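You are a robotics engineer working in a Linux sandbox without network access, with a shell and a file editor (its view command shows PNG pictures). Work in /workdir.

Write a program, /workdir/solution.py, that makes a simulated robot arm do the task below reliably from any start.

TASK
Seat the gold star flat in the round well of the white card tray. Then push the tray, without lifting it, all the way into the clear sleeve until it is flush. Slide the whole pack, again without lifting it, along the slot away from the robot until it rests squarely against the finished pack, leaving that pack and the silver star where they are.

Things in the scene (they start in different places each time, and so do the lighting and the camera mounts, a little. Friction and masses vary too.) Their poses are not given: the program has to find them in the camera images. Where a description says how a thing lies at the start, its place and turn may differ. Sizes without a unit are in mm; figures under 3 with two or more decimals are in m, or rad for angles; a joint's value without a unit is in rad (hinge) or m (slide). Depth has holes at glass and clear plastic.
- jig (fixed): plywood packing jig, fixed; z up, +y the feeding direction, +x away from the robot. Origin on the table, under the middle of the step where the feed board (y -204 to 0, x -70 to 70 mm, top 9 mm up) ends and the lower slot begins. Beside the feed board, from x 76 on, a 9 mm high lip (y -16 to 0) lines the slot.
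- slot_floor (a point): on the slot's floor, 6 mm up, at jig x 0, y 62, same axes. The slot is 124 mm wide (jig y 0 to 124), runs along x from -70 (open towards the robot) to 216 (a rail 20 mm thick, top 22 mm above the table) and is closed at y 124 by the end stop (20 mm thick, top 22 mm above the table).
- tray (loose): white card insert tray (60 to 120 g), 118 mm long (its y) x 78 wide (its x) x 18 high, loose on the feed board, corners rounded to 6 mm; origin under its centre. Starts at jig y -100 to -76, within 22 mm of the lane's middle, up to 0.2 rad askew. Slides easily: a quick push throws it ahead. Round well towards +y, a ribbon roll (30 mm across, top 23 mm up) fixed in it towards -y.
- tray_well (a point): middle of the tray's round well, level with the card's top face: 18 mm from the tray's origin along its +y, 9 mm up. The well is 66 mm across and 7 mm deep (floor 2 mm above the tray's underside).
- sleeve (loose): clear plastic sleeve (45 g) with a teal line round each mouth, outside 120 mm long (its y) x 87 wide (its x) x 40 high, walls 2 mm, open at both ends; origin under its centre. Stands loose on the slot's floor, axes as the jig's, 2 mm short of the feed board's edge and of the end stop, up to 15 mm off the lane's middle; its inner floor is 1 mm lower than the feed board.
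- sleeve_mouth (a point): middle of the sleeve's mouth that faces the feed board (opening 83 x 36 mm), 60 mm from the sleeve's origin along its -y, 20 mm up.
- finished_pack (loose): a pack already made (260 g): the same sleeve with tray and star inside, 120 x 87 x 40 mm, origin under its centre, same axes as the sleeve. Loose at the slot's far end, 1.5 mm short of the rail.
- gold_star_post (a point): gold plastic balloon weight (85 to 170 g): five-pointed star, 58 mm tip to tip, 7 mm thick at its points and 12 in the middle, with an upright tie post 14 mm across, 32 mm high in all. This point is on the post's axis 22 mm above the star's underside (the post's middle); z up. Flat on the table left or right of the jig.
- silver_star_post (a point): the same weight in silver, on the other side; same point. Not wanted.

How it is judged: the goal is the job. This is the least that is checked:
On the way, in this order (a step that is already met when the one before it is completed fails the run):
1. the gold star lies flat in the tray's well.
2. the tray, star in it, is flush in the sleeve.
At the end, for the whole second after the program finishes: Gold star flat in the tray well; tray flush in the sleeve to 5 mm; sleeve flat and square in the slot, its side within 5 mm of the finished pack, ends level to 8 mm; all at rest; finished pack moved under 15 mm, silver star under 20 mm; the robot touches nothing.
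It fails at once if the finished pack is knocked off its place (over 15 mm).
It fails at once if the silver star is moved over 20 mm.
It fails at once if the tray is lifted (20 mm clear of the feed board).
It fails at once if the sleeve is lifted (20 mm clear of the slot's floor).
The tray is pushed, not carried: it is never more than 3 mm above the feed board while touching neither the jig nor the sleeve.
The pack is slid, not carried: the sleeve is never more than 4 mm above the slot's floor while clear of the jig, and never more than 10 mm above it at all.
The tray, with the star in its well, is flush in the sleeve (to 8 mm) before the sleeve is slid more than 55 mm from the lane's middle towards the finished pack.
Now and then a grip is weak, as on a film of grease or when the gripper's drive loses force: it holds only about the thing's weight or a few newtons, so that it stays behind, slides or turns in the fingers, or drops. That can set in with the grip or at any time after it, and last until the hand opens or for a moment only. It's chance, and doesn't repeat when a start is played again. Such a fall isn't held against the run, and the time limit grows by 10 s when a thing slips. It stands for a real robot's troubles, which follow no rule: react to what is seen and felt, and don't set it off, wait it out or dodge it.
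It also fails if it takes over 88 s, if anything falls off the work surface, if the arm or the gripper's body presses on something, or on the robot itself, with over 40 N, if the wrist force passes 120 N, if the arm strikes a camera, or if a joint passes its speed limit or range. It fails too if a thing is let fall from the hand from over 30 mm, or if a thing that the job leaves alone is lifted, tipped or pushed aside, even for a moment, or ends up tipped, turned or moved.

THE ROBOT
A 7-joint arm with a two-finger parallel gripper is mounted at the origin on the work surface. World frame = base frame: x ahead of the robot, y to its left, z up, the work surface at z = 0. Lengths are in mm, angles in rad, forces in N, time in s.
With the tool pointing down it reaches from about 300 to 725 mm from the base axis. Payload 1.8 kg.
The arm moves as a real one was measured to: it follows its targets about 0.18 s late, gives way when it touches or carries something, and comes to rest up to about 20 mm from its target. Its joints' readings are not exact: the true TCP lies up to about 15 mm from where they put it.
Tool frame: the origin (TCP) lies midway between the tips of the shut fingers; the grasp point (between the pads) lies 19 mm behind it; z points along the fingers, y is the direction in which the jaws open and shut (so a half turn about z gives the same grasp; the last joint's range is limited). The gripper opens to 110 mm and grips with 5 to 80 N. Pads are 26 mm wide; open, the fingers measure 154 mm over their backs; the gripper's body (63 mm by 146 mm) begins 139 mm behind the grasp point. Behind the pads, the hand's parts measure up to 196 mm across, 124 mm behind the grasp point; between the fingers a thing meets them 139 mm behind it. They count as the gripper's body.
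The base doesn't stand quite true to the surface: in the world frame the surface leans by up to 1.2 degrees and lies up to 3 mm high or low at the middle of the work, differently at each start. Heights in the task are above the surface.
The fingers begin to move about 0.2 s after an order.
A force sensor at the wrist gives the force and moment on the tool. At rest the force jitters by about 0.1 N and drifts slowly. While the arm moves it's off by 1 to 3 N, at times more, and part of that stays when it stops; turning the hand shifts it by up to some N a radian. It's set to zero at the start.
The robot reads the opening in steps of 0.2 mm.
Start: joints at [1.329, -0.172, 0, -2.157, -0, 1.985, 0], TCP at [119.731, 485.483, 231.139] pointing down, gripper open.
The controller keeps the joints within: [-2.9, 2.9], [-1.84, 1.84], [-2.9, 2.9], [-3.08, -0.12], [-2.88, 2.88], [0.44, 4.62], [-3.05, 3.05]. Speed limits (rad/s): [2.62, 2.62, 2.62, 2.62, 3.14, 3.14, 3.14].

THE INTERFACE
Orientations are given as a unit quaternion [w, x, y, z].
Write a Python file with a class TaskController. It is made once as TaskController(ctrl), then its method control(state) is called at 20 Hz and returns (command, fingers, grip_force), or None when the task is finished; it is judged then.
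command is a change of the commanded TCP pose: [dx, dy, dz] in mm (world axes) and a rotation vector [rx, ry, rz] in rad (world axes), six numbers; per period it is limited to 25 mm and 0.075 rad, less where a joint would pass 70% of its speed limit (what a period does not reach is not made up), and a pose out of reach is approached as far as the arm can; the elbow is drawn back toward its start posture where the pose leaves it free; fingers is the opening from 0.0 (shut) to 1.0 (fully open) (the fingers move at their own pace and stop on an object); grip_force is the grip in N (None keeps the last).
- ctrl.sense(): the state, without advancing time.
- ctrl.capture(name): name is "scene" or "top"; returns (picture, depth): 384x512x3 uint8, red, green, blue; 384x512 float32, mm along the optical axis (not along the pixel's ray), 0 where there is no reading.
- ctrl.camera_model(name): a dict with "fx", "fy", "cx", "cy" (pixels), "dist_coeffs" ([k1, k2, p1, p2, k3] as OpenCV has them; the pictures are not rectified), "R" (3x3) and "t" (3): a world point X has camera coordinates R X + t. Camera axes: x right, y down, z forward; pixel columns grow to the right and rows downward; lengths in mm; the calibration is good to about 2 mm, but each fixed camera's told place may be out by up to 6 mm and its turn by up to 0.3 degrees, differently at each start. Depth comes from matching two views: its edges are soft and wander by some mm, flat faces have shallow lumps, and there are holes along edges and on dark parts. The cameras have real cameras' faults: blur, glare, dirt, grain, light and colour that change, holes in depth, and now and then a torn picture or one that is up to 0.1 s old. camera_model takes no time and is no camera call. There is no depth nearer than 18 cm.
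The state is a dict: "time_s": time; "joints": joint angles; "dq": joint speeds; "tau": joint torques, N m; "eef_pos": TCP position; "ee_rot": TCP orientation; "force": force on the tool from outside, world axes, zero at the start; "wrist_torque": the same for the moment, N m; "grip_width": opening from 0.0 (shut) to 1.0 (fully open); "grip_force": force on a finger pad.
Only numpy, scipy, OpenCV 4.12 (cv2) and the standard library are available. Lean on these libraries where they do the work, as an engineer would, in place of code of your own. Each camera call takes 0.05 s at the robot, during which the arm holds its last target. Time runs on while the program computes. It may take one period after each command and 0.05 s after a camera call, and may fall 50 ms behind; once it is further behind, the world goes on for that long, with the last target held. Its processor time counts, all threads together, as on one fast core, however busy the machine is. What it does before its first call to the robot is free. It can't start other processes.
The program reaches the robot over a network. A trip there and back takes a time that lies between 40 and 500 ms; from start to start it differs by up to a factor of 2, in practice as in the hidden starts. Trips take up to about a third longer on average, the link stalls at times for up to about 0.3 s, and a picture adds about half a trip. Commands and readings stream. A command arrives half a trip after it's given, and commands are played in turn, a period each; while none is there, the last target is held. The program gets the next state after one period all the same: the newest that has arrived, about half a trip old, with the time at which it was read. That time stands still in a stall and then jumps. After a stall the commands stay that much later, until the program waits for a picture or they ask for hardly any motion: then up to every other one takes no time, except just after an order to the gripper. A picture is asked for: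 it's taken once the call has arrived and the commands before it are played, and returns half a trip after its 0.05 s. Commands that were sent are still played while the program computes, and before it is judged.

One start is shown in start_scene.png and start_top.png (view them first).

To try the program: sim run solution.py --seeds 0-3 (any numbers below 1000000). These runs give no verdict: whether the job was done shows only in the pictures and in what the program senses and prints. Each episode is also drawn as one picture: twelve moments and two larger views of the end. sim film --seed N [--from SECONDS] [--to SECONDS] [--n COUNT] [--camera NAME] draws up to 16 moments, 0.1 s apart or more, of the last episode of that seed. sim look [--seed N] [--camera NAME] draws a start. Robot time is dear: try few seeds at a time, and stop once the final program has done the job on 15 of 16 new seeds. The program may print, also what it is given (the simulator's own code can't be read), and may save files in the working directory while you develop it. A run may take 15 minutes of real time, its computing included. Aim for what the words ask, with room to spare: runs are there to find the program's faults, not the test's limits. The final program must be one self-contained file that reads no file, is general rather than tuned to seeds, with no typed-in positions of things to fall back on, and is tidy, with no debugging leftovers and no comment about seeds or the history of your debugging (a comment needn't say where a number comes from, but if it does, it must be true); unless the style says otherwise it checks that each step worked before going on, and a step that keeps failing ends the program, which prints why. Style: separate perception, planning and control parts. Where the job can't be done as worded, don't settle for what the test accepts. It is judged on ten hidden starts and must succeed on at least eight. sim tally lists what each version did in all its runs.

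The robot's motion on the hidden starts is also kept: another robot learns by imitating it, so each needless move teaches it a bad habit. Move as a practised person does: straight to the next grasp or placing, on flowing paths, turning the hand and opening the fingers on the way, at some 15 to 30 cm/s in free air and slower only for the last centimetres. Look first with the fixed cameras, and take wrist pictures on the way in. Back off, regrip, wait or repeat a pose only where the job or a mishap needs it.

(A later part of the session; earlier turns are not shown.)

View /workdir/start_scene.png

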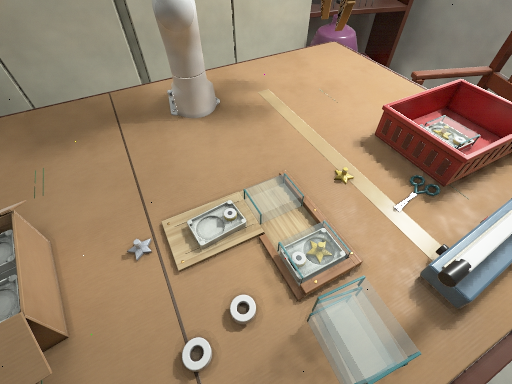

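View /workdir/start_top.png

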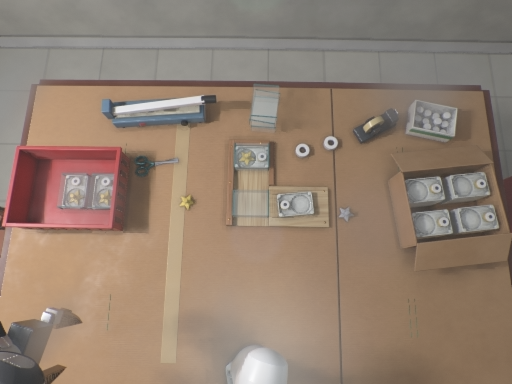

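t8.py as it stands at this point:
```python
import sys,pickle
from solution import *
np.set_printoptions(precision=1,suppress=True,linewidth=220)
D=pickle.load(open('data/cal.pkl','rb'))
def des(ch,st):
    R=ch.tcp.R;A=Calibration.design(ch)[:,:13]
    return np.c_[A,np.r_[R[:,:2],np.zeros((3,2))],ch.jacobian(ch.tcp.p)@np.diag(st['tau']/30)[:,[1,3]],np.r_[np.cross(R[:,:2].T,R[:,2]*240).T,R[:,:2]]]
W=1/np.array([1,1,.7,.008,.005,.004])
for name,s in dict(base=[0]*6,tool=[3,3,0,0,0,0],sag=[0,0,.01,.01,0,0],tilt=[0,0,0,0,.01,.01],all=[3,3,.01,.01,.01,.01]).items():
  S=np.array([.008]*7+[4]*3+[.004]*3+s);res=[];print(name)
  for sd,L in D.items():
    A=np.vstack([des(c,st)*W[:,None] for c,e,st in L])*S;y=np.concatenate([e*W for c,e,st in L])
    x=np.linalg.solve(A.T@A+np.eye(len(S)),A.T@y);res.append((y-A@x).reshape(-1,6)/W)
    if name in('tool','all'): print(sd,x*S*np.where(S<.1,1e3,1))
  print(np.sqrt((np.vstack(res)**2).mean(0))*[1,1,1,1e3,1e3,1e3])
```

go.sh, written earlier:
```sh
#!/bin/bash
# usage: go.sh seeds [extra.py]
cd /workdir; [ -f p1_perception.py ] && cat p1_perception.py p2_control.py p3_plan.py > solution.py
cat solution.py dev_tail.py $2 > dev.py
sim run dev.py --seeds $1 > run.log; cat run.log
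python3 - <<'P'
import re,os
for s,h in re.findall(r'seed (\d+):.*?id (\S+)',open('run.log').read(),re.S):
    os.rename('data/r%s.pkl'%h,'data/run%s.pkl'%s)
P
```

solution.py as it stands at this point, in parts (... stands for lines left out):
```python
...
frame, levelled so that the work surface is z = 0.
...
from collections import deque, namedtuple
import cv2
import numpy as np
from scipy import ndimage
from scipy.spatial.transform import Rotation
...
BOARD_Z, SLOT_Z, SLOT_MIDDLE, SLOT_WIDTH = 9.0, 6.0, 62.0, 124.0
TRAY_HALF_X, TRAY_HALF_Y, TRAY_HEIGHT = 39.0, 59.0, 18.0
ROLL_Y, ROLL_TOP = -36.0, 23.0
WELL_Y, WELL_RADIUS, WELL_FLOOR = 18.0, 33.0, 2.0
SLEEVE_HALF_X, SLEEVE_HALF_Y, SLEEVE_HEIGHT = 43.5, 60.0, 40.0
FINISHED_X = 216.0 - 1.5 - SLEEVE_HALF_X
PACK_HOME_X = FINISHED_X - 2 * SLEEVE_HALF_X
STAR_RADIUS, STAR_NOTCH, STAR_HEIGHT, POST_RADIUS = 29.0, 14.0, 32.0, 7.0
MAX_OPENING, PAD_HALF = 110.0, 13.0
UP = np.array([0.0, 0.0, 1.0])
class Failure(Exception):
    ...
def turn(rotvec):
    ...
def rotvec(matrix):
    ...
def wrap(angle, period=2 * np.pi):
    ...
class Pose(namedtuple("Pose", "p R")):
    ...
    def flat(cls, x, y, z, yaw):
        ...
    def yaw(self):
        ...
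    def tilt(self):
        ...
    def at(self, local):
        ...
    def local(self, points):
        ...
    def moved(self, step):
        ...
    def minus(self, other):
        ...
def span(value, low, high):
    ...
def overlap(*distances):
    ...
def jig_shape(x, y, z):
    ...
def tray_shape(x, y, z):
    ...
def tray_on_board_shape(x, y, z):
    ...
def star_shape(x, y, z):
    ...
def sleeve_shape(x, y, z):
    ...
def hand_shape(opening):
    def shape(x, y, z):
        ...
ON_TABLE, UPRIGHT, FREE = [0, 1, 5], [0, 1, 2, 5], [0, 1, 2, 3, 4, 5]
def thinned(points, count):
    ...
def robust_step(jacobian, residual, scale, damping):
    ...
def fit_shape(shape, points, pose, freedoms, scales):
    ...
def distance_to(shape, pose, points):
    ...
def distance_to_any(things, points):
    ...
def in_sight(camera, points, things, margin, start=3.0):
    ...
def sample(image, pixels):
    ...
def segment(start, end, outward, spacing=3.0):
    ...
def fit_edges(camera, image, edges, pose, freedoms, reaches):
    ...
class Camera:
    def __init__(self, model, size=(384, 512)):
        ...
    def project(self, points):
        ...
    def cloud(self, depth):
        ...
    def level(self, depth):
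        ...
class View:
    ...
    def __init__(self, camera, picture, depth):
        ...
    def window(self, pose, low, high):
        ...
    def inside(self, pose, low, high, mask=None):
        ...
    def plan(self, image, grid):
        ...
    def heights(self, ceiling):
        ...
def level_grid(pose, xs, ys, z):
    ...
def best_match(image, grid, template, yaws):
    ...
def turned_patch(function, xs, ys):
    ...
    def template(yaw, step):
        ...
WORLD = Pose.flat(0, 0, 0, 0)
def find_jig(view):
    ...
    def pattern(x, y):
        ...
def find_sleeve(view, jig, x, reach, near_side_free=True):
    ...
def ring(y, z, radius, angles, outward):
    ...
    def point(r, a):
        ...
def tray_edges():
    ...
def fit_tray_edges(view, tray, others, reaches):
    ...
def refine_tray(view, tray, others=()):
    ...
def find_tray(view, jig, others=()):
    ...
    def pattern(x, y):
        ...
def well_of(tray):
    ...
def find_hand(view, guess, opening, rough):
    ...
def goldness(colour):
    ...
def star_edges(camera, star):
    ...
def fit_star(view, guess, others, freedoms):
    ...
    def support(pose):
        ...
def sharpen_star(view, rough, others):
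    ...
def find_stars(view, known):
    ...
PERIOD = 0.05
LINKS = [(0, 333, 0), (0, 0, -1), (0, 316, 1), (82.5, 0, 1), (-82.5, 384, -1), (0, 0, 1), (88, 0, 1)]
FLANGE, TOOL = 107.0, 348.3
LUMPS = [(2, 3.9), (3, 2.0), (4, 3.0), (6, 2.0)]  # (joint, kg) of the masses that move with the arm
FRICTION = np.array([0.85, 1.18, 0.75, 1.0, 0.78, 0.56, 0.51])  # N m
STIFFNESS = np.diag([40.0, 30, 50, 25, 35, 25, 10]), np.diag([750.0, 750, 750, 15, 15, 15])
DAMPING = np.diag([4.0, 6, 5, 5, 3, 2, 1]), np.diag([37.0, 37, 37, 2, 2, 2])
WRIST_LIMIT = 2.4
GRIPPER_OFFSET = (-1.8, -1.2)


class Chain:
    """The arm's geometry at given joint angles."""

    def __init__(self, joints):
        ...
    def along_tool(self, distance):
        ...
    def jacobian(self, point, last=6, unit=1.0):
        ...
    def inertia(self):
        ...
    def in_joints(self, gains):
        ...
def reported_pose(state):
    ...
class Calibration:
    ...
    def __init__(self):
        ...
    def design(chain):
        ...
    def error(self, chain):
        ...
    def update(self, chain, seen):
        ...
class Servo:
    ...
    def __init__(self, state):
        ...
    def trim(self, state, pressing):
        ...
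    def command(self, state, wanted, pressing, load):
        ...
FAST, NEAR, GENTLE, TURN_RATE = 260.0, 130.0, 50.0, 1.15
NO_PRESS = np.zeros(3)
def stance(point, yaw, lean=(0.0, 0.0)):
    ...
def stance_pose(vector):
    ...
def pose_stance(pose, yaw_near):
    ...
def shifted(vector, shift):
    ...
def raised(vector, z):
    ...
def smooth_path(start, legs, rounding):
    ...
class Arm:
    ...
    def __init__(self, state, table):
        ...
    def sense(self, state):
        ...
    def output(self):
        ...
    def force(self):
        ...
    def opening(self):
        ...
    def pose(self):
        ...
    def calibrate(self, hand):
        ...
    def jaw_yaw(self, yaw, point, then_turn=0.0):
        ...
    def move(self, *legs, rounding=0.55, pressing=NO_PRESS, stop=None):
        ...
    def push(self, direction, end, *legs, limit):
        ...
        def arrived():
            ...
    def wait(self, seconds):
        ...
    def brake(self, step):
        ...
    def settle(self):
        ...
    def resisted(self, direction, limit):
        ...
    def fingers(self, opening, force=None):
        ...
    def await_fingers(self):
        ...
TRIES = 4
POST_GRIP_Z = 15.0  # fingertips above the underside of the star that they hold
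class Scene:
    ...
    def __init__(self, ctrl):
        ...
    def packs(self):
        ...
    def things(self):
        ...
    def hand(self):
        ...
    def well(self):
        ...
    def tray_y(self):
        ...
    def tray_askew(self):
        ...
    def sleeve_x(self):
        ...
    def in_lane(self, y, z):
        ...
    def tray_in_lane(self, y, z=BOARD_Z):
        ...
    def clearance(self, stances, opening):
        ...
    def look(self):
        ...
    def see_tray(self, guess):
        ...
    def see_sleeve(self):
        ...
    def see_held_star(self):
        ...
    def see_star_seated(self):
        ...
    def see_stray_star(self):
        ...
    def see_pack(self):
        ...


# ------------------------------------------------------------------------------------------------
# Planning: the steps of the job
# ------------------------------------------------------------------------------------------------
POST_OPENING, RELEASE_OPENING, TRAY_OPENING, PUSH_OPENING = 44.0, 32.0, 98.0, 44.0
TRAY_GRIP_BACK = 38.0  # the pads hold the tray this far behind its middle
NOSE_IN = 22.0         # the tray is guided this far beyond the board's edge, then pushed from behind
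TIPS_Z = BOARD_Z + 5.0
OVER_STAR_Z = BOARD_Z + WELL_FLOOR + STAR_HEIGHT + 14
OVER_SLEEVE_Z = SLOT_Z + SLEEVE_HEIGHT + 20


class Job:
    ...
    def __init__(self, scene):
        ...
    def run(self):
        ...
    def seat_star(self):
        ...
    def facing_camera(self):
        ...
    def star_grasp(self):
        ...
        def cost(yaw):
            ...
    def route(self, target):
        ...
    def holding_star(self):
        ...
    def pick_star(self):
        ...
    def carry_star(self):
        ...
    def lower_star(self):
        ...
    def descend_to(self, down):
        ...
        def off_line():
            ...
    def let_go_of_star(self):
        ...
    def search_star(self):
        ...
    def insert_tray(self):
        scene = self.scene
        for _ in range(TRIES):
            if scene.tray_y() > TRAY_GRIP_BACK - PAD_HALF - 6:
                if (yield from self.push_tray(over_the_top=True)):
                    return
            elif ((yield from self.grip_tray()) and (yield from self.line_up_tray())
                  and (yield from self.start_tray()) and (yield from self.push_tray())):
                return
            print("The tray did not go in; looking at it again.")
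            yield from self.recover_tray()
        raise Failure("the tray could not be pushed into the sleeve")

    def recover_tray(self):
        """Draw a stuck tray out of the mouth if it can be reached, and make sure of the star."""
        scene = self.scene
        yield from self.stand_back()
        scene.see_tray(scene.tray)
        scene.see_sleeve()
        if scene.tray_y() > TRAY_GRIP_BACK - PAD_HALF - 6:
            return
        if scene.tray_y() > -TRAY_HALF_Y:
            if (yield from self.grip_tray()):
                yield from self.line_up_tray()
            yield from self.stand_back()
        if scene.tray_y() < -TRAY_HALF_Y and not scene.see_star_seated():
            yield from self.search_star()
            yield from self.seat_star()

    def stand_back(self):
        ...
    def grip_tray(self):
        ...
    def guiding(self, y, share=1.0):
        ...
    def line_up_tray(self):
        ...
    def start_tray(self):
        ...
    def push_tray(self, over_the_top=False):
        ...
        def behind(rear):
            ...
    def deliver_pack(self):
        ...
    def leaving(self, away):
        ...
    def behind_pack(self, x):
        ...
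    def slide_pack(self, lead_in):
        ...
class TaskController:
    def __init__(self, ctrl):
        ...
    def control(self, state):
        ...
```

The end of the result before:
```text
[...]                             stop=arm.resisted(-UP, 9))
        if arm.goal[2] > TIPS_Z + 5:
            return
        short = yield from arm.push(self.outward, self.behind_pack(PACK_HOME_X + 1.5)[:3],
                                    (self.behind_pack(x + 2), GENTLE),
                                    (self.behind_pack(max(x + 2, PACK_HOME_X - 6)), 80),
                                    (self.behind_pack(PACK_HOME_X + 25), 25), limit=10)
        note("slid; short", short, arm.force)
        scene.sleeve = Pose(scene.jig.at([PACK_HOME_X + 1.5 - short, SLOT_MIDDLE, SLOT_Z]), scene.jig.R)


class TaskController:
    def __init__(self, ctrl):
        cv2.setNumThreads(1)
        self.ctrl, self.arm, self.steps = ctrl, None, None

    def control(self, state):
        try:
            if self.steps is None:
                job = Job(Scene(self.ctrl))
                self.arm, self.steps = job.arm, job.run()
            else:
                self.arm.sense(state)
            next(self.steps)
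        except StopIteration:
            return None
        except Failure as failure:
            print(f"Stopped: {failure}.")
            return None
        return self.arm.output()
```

```bash
cd /workdir && python3 - <<'P'
import re
s=open('p3_plan.py').read()
s=s.replace("TRAY_GRIP_BACK - PAD_HALF - 6:","LAST_GRIP_Y:")
s=s.replace("NOSE_IN = 22.0 ","LAST_GRIP_Y = 19.0     # with the tray's middle beyond this jig y, the sleeve covers that place\nNOSE_IN = 22.0 ")
open('p3_plan.py','w').write(s)
s=open('p2_control.py').read()
s=s.replace("GRIPPER_OFFSET = (-1.8, -1.2)","GRIPPER_OFFSET = (-1.8, -1.2)  # first guess of the gripper's offset across the flange")
open('p2_control.py','w').write(s)
P
cat > stuck.py <<'P'
# dev test: first entry aimed 9 mm aside, first push and first slide cut short
F=dict(start=0,push=0)
_st=Job.start_tray
def _start(s):
    F['start']+=1
    if F['start']==1:
        note('inject aside'); sl=s.scene.sleeve
        s.scene.sleeve=Pose(sl.at([9,0,0]),sl.R)
        r=yield from _st(s)
        s.scene.sleeve=sl
        return r
    return (yield from _st(s))
Job.start_tray=_start
_p=Arm.push
def _push(s,direction,end,*legs,limit):
    F['push']+=1
    if F['push'] in (1,3):
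        note('inject short push')
        legs=[legs[0],(shifted(legs[1][0],-25*direction),75)]
    return (yield from _p(s,direction,end,*legs,limit=limit))
Arm.push=_push
P
./go.sh 40 stuck.py | cut -c1-170 | grep -v " hand "; python3 -m pyflakes solution.py; awk 'length>112' solution.py
```

```text
seed 40: ran (34.95 s, 0.12 s of it while the program computed)
  peaks (forces smoothed over 0.04 s; joint_speed as a share of its limit): {'wrist_N': 12.72, 'joint_speed': 0.36}
  printed:
      0.0 survey [467.98  -4.46   0.  ] -0.105 1.000 0.955 [  6.56 -99.63   9.  ] [(0.1, array([362.39, 385.05,   0.  ])), (-0.24, array([ 441.32, -349.86,    0.  ]))]
      3.9 grasp [ 1.02 -0.13 -0.6 ] 10.204 30.000 [0.19 0.06 0.43]
      7.1 held [-1.75 -2.78 14.29] [-1.78 -1.9  14.29] tilt [0.05 0.05 0.16] 96 0.936
      8.7 down [1.19 0.42 0.64] [-2.01  0.75  5.95] 10.204
      9.8 tray [  6.67 -99.51   9.  ] -0.079 fit 0.895 moved [0.12 0.1  0.  ]
      9.8 seated? [-0.72  0.03 -0.37] [-0.02 -0.01] 0.024 189 colour [ 0.37 -0.6   0.  ] 0.710 0.946
     12.6 tray grip [-0.38 -0.34  0.49] 76.154 11.965 [-0.28 -0.    0.49]
     13.5 tray [  6.07 -71.97   9.  ] -0.007 fit 0.707 moved [0.11 0.02 0.  ]
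     13.5 lined -0.208 -0.007 [ 0.17 -0.99  1.22] 14.003
     13.5 inject aside
     14.9 nose in True [-2.94 -2.35  1.96] [-0.72 -0.89  0.95]
     16.4 inject short push
     17.9 pushed; short 42.714 [-0.62 -5.54  0.49]
    The tray did not go in; looking at it again.
     20.2 tray [12.01 24.02  9.  ] -0.017 fit 0.793 moved [6.19 1.09 0.  ]
     20.2 sleeve [11.53 63.46  6.  ] 0.882
     24.9 pushed; short -0.893 [-0.88 -9.99  1.03]
     27.6 inject short push
     28.8 slid; short 40.109 [-0.47 -0.18  1.02]
     29.8 pack [50.28 62.13  6.  ] -0.013 1.000 tray [-0.7   0.33  2.  ] 0.833
    The pack is not home yet; sliding it again.
     32.5 slid; short 0.245 [-3.82  0.39  1.68]
     33.5 pack [85.91 61.95  6.  ] -0.003 1.000 tray [-0.71  0.22  2.  ] 0.821
    Done: gap to the finished pack 0.0 mm, pack askew -0.003 rad, tray 0.2 mm from flush.
    id -2193_-3356
seed 40 drawn, picture: /workdir/pics/film_76_40.png
1 run
        jump = cv2.dilate(depth, kernel) - cv2.erode(np.where(self.valid, depth, 1e4).astype(np.float32), kernel)
        height = np.select([outline > 0, outline > -6, np.hypot(x, y - ROLL_Y) < 15, np.hypot(x, y - WELL_Y) < 30],
    star = max((fit_shape(star_shape, points, start, upright, (10, 8, 6, 4, 3)) for start in starts), key=support)
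                  + 0.9 * self.chain.inertia() @ (step / PERIOD - self.speed) / PERIOD + jacobian[:3].T @ load / 1000)
        yield from arm.move((above, 30), press, rounding=0.35, pressing=UP, stop=lambda: touched() or off_line())
        yield from arm.move((back, GENTLE), (high, 170), (stance(high[:3], self.facing_camera()), FAST), rounding=0.4)
        if not (yield from arm.move((raised(grip, max(arm.goal[2], OVER_STAR_Z)), FAST), (shifted(grip, 16 * UP), NEAR),
```

```bash
cd /workdir && cat > stuck2.py <<'P'
# dev test: first entry aimed 22 mm aside (jams); on the second entry the grip lets go
F=dict(start=0)
_st=Job.start_tray
def _start(s):
    F['start']+=1
    if F['start']==1:
        note('inject aside'); sl=s.scene.sleeve
        s.scene.sleeve=Pose(sl.at([-24,0,0]),sl.R)
        r=yield from _st(s)
        s.scene.sleeve=sl
        return r
    if F['start']==2:
        note('inject loose grip'); s.arm.fingers(82)
        yield from s.arm.wait(0.3)
    return (yield from _st(s))
Job.start_tray=_start
P
./go.sh 41 stuck2.py | cut -c1-170 | grep -v " hand "
```

```text
seed 41: ran (24.53 s, 0.16 s of it while the program computed)
  peaks (forces smoothed over 0.04 s; joint_speed as a share of its limit): {'wrist_N': 36.02, 'joint_speed': 0.36}
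  printed:
      0.0 survey [531.04   1.42   0.  ] 0.081 1.000 0.904 [  16.79 -126.41    9.  ] [(0.37, array([ 346.1, -349.2,    0. ])), (-0.24, array([493.72, 324.36,   0.  ]))]
      6.3 grasp [ 0.02  0.15 -0.34] 10.204 29.994 [-0.65 -0.02  0.4 ]
      8.6 held [-2.69 -1.03 14.88] [-2.28 -0.69 14.88] tilt [-0.04  0.12 -0.24] 152 0.894
     10.1 down [ 1.05 -1.63 -0.86] [-1.17 -0.3   1.95] 10.204
     11.2 tray [  17.1  -126.45    9.  ] 3.102 fit 0.873 moved [ 0.31 -0.01  0.  ]
     11.2 seated? [ 1.49 -2.42 -1.21] [ 0.04 -0.02] 0.043 250 colour [ 2.   -2.49  0.  ] 3.199 0.983
     13.9 tray grip [ 0.92  0.39 -0.  ] 76.900 13.172 [-0.1   0.59  1.02]
     15.1 tray [ 13.45 -74.61   9.  ] -3.137 fit 0.832 moved [ 1.56 -2.49  0.  ]
     15.1 lined 2.221 0.004 [ 0.38 -0.92  0.93] 13.869
     15.1 inject aside
     16.9 nose in True [  2.36 -16.61   1.97] [ 1.05 -6.48  0.62]
     20.2 pushed; short 70.297 [  8.83 -29.1    0.92]
    The tray did not go in; looking at it again.
     22.6 tray lost 0.232
     22.6 tray [-46.49 -43.69   9.  ] 2.589 fit 0.274 moved [-55.3  -43.01   0.  ]
     22.6 tray lost 0.212
     22.6 tray [-33.41 -38.18   9.  ] 2.510 fit 0.176 moved [-42.7  -36.46   0.  ]
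     22.6 tray lost 0.230
     22.6 tray [-35.44 -49.35   9.  ] 2.529 fit 0.195 moved [-43.83 -47.76   0.  ]
     22.6 tray lost 0.235
     22.6 tray [-33.83 -38.63   9.  ] 2.496 fit 0.183 moved [-43.08 -36.95   0.  ]
    Stopped: the tray is not seen.
    id -2420_-3196
seed 41 drawn, picture: /workdir/pics/film_77_41.png
1 run
```

View /workdir/pics/film_77_41.png

```bash
cd /workdir && cat show.py; python3 show.py 41 15 21 3
```

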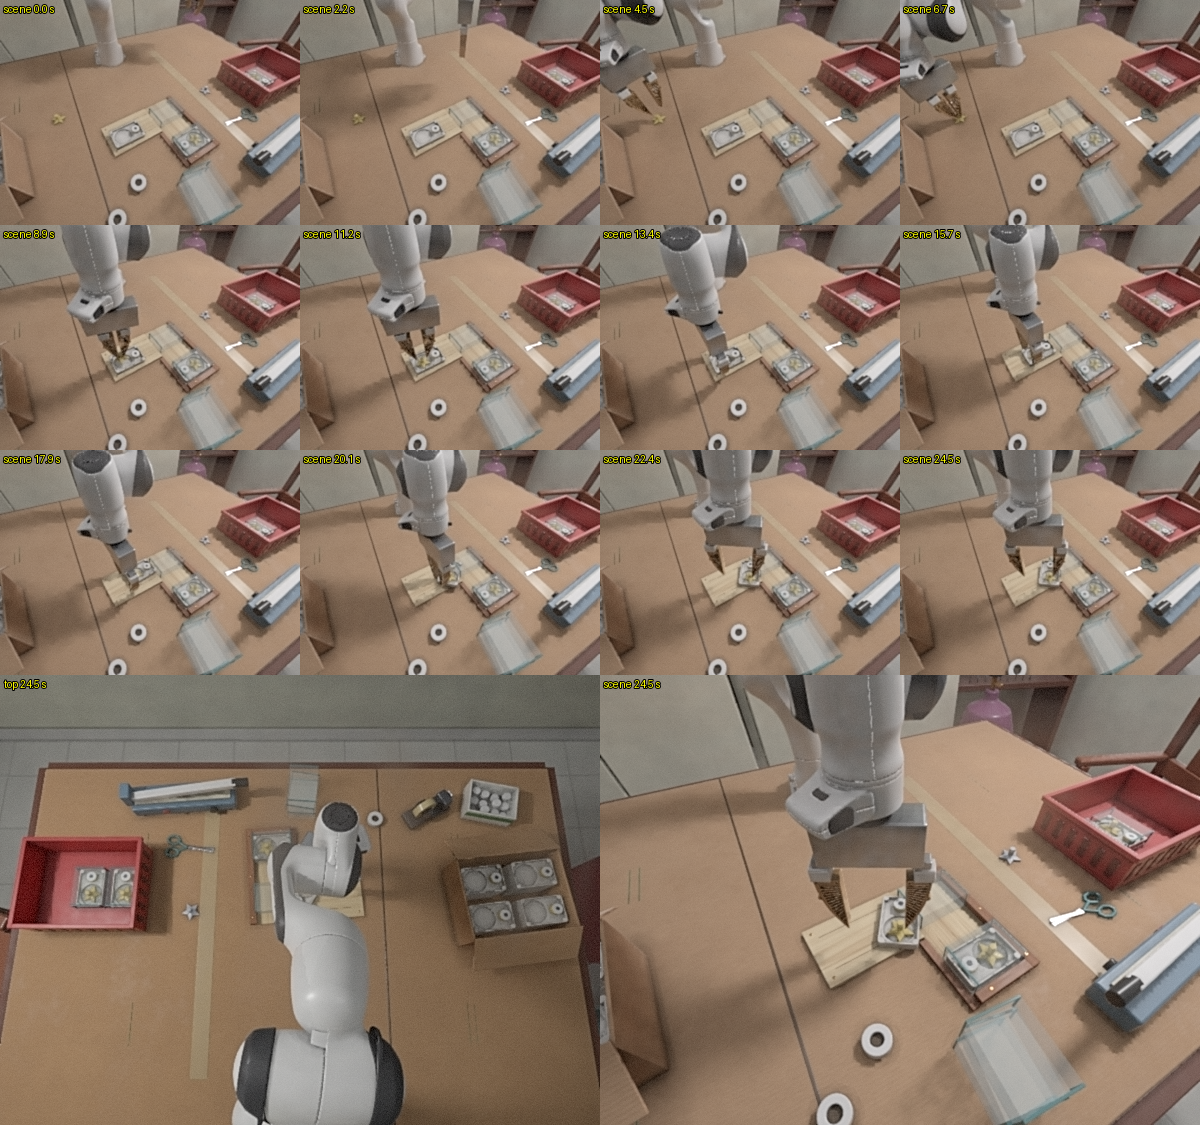

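```text
import sys,pickle
from solution import *
np.set_printoptions(precision=1,suppress=True,linewidth=220)
r=pickle.load(open('data/run%s.pkl'%sys.argv[1],'rb'));jig=Pose(*r['jig'])
t0,t1,n=(float(sys.argv[2]),float(sys.argv[3]),int(sys.argv[4])) if len(sys.argv)>2 else (0,0,1)
for st,g,p,o,c in r['log'][::n]:
    if t0<st['time_s']<t1: print('%.2f'%st['time_s'],jig.local(g[:3]),jig.local(p[:3]),((p-g)[3:]*1e3).round(),'%.1f/%.0f'%(st['grip_width']*110,o),'%.0f'%st['grip_force'],st['force']@jig.R)
cam=Camera(r['m']);cam.level(r['pics'][0]['pic'][1]);ims=[]
for p in r['pics'][1:]:
    c=cam.project(p['hand'][0]*[1,1,0]+[0,0,25]).astype(int)+50
    im=cv2.copyMakeBorder(p['pic'][0][...,::-1],100,100,100,100,0)[c[1]:c[1]+100,c[0]-10:c[0]+110]
    im=cv2.resize(im,None,fx=4,fy=4,interpolation=cv2.INTER_CUBIC);cv2.putText(im,'%.1f'%p['st']['time_s'],(5,20),0,.7,(255,255,255),2);ims.append(im)
ims+=[ims[0]*0]*(-len(ims)%4)
cv2.imwrite('o0.png',np.vstack([np.hstack(ims[i:i+4]) for i in range(0,len(ims),4)]))
15.06 [  13.  -106.6   12. ] [  14.2 -111.6   13.7] [-5. -2.  3.] 76.9/0 13 [ 0.4 -0.9  0.7]
15.33 [  11.8 -106.2   12.2] [  13.7 -111.4   13.9] [-5. -3.  3.] 76.9/0 13 [ 0.3 -1.   1.1]
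15.48 [   8.3 -105.2   12.1] [  13.7 -111.4   13.9] [-5. -4.  3.] 76.9/0 13 [ 1.  -1.7  1. ]
15.63 [   4.  -103.8   12.1] [  12.5 -110.1   14. ] [-4. -7.  1.] 76.9/0 13 [ 1.3 -1.7  1. ]
15.78 [  -0.3 -102.5   12. ] [   9.2 -107.1   14. ] [-3. -8. -0.] 76.9/0 13 [ 0.8 -1.1  0.7]
15.93 [  -4.6 -101.1   12. ] [   4.9 -104.3   14. ] [-2. -9. -0.] 76.9/0 13 [ 0.9 -1.   1. ]
16.08 [ -8.8 -99.7  11.9] [   1.  -102.7   14. ] [-1. -9. -0.] 76.9/0 13 [ 1.6 -0.7  0.8]
16.23 [-11.5 -96.   11.9] [  -3.2 -101.3   14. ] [ 0. -9. -1.] 76.9/0 13 [ 1.4 -1.1  0.7]
16.38 [-11.8 -88.9  11.9] [ -7.2 -99.3  13.9] [-1. -8. -1.] 76.9/0 13 [ 0.8 -1.3  0.8]
16.53 [-11.8 -81.4  11.9] [ -9.7 -94.6  13.7] [-4. -5. -0.] 76.9/0 13 [ 0.5 -1.8  1. ]
16.68 [-11.8 -75.3  11.9] [-10.8 -90.7  13.8] [-10.  -5.   2.] 76.9/0 13 [ 0.6 -4.3  0.3]
16.83 [-11.8 -73.8  11.9] [-10.8 -90.6  13.8] [-15.  -8.   1.] 76.9/0 13 [ 0.5 -6.5  0.6]
16.98 [-11.8 -73.8  11.9] [-10.8 -90.6  13.8] [-16.  -9.   1.] 76.9/98 13 [ 0.5 -6.6  0.4]
17.13 [-11.2 -75.   11.9] [-10.8 -90.6  13.9] [-17.  -9.   2.] 76.9/98 13 [ 0.5 -6.8  0.3]
17.28 [ -6.3 -85.9  12.4] [-12.1 -84.1  12.9] [-19.  -4.   2.] 94.6/98 0 [-0.4 -0.2  0.5]
17.43 [   1.7 -103.4   13.1] [-13.9 -74.4  11.5] [-12.  10.   6.] 97.8/98 0 [-0.7  1.2  0.1]
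17.58 [   9.1 -119.5   13.7] [ -6.7 -85.3  12.9] [-15.  10.   8.] 98.1/98 0 [-0.4  0.2 -0.2]
17.73 [  12.  -125.8   14. ] [   0.9 -103.1   14.1] [-9.  7.  4.] 98.1/98 0 [0.8 0.8 0.9]
17.88 [  12.1 -126.    14. ] [   5.1 -117.8   13.9] [-1.  5. -1.] 98.1/44 0 [-0.3 -1.2  0. ]
17.96 [  12.1 -126.    14. ] [   5.3 -119.8   13.5] [-1.  5. -1.] 98.1/44 0 [-0.5 -0.7  0.4]
18.18 [  12.1 -126.    14. ] [   5.7 -120.5   13.6] [-1.  4. -2.] 72.2/44 0 [-0.7 -0.7  0.2]
18.33 [  12.1 -125.9   14. ] [   6.7 -121.1   13.9] [-1.  3. -3.] 45.0/44 0 [-0.8  0.1 -0.2]
18.48 [  12.1 -123.    14. ] [   8.2 -121.6   13.9] [-2.  1. -1.] 44.0/44 0 [-0.4 -0.2 -0.2]
18.63 [  12.1 -116.    14. ] [   8.8 -121.6   13.6] [-1.  3.  2.] 44.0/44 0 [-0.8 -0.2 -0.1]
18.78 [  12.1 -107.3   14. ] [  10.4 -119.4   13.8] [-2.  1.  1.] 44.0/44 0 [-0.6 -1.7 -0.3]
18.93 [ 12.1 -96.5  14. ] [  13.1 -114.1   13.9] [-4. -2. -1.] 44.0/44 0 [-0.1 -1.9 -0.2]
19.08 [ 12.1 -85.2  14. ] [  13.9 -106.    13.3] [-4. -1. -2.] 44.0/44 1 [-0.5 -2.3  0.1]
19.23 [ 12.1 -74.   14. ] [ 17.3 -98.5  13.6] [-10. -11.  -2.] 44.0/44 2 [ 1.7 -5.  -0.8]
19.38 [ 12.1 -62.7  14. ] [ 21.3 -94.3  14.3] [-17. -22.  -2.] 44.0/44 4 [ 2.3 -7.7 -0.8]
19.53 [ 12.1 -51.5  14. ] [ 25.3 -88.5  15.7] [-20. -33.  -3.] 44.0/44 6 [  5.  -10.   -0.6]
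19.68 [ 12.1 -40.2  14. ] [ 31.3 -80.4  18.3] [-23. -48.  -3.] 44.0/44 9 [  4.7 -16.3   0.7]
19.83 [ 12.1 -29.   14. ] [ 30.9 -80.   19.4] [-31. -51.  -2.] 44.0/44 10 [  4.9 -19.4  -0.1]
19.98 [ 12.1 -18.1  14. ] [ 31.6 -79.   19.4] [-37. -57.  -3.] 44.0/44 12 [  4.9 -24.8   1.1]
20.13 [ 12.1 -12.   14. ] [ 35.8 -76.2  20.5] [-42. -69.   0.] 44.0/44 14 [  6.6 -29.5   0.7]
20.28 [ 12.1 -75.3  14. ] [ 38.5 -74.4  21.7] [-47. -76.   6.] 44.0/98 17 [  5.8 -35.8   2. ]
20.43 [ 12.4 -75.4  14.1] [ 37.4 -75.   21.7] [-46. -72.  10.] 44.0/98 14 [  6.7 -29.1   1.1]
20.58 [ 15.9 -76.5  15.1] [ 32.4 -70.8  18.8] [-36. -50.  11.] 66.9/98 3 [ 3.  -8.  -0.2]
20.73 [ 22.5 -78.6  16.9] [ 17.8 -71.1  12. ] [5. 0. 1.] 96.3/98 0 [-0.6  1.4  0.2]
20.88 [ 29.4 -80.8  18.8] [ 10.6 -87.7   9.9] [ 20.  32. -10.] 97.8/98 0 [-1.2 -1.1 -0.1]
```

```bash
cd /workdir && cat > t8.py <<'P'
import pickle,sys
from solution import *
np.set_printoptions(precision=1,suppress=True,linewidth=220)
for s in [0,1,3,6,11,12,13,15,20,21,24,40,41]:
    r=pickle.load(open('data/run%d.pkl'%s,'rb'));jig=Pose(*r['jig']);L=r['log']
    for i in range(1,len(L)):
        if L[i][3]==98 and L[i-1][3]==0:
            out=[]
            for k in (i-1,i+2):
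                st,g,p,o,c=L[k]; out+= [jig.local(p[:3])[1]-jig.local(g[:3])[1], (st['force']@jig.R)[1]]
            # pushing phase
            j=next((k for k in range(i,len(L)) if L[k][3]==44),None)
            if j:
                P=[(jig.local(p[:3]),jig.local(g[:3]),st['force']@jig.R) for st,g,p,o,c in L[j:]]
                e=int(np.argmax([q[1][1] for q in P[:90]]))
                dev=[abs(q[0][0]-q[1][0]) for q in P[12:e]]
                print(s,np.array(out),'max aside in push %.1f'%max(dev),'F',np.array([q[2][1] for q in P[12:e:3]]))
            break
P
python3 t8.py
```

```text
0 [-5.4 -2.4 -2.5 -2.1] max aside in push 17.3 F [ -1.2  -1.7  -1.1  -1.   -2.2  -6.2  -5.6  -4.2  -6.2  -7.3  -7.2  -6.2  -6.2  -6.3  -6.3  -6.4  -8.8 -10.9 -13.6 -14.1  -0.8  -1.3  -0.8  -0.9  -1.6  -1.1]
12 [-7.3 -0.2 -3.  -0.9] max aside in push 15.1 F [  0.1  -0.1  -0.6   0.6  -1.5  -1.   -4.   -4.3  -4.3  -5.7  -6.4  -6.   -6.2  -5.5  -6.3  -6.1  -7.5 -10.8  -8.3  -1.5   0.8  -1.6   1.2   0.2   0.6  -0.5]
13 [-4.8 -0.8 -4.1 -1.1] max aside in push 3.4 F [ 0.3  0.3 -0.   0.2  0.1 -0.2 -0.9  0.  -1.2 -1.2 -1.5 -1.  -5.  -3.  -3.2 -4.8 -5.3 -5.2 -5.1 -4.5 -7.5]
15 [-7.5 -0.6 -3.2 -0.6] max aside in push 21.0 F [  0.3   0.3  -1.    0.4  -0.5  -1.2  -1.1  -0.3  -0.4  -3.2  -2.9  -6.1  -4.2  -4.4  -4.6  -7.2  -8.5 -10.2  -2.3  -1.9   0.3  -0.8  -0.1  -0.2   0.3   0. ]
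40 [-4.1 -0.9 -1.6 -1.1] max aside in push 2.3 F [-0.2 -0.   0.  -0.5  0.1 -1.5 -2.9 -3.7 -5.8 -5.9]
41 [-16.8  -6.5 -16.8  -6.6] max aside in push 22.0 F [ -0.4  -0.   -1.7  -1.6  -2.   -4.5  -6.9  -9.6 -11.2 -17.5 -22.5 -28.2]
```

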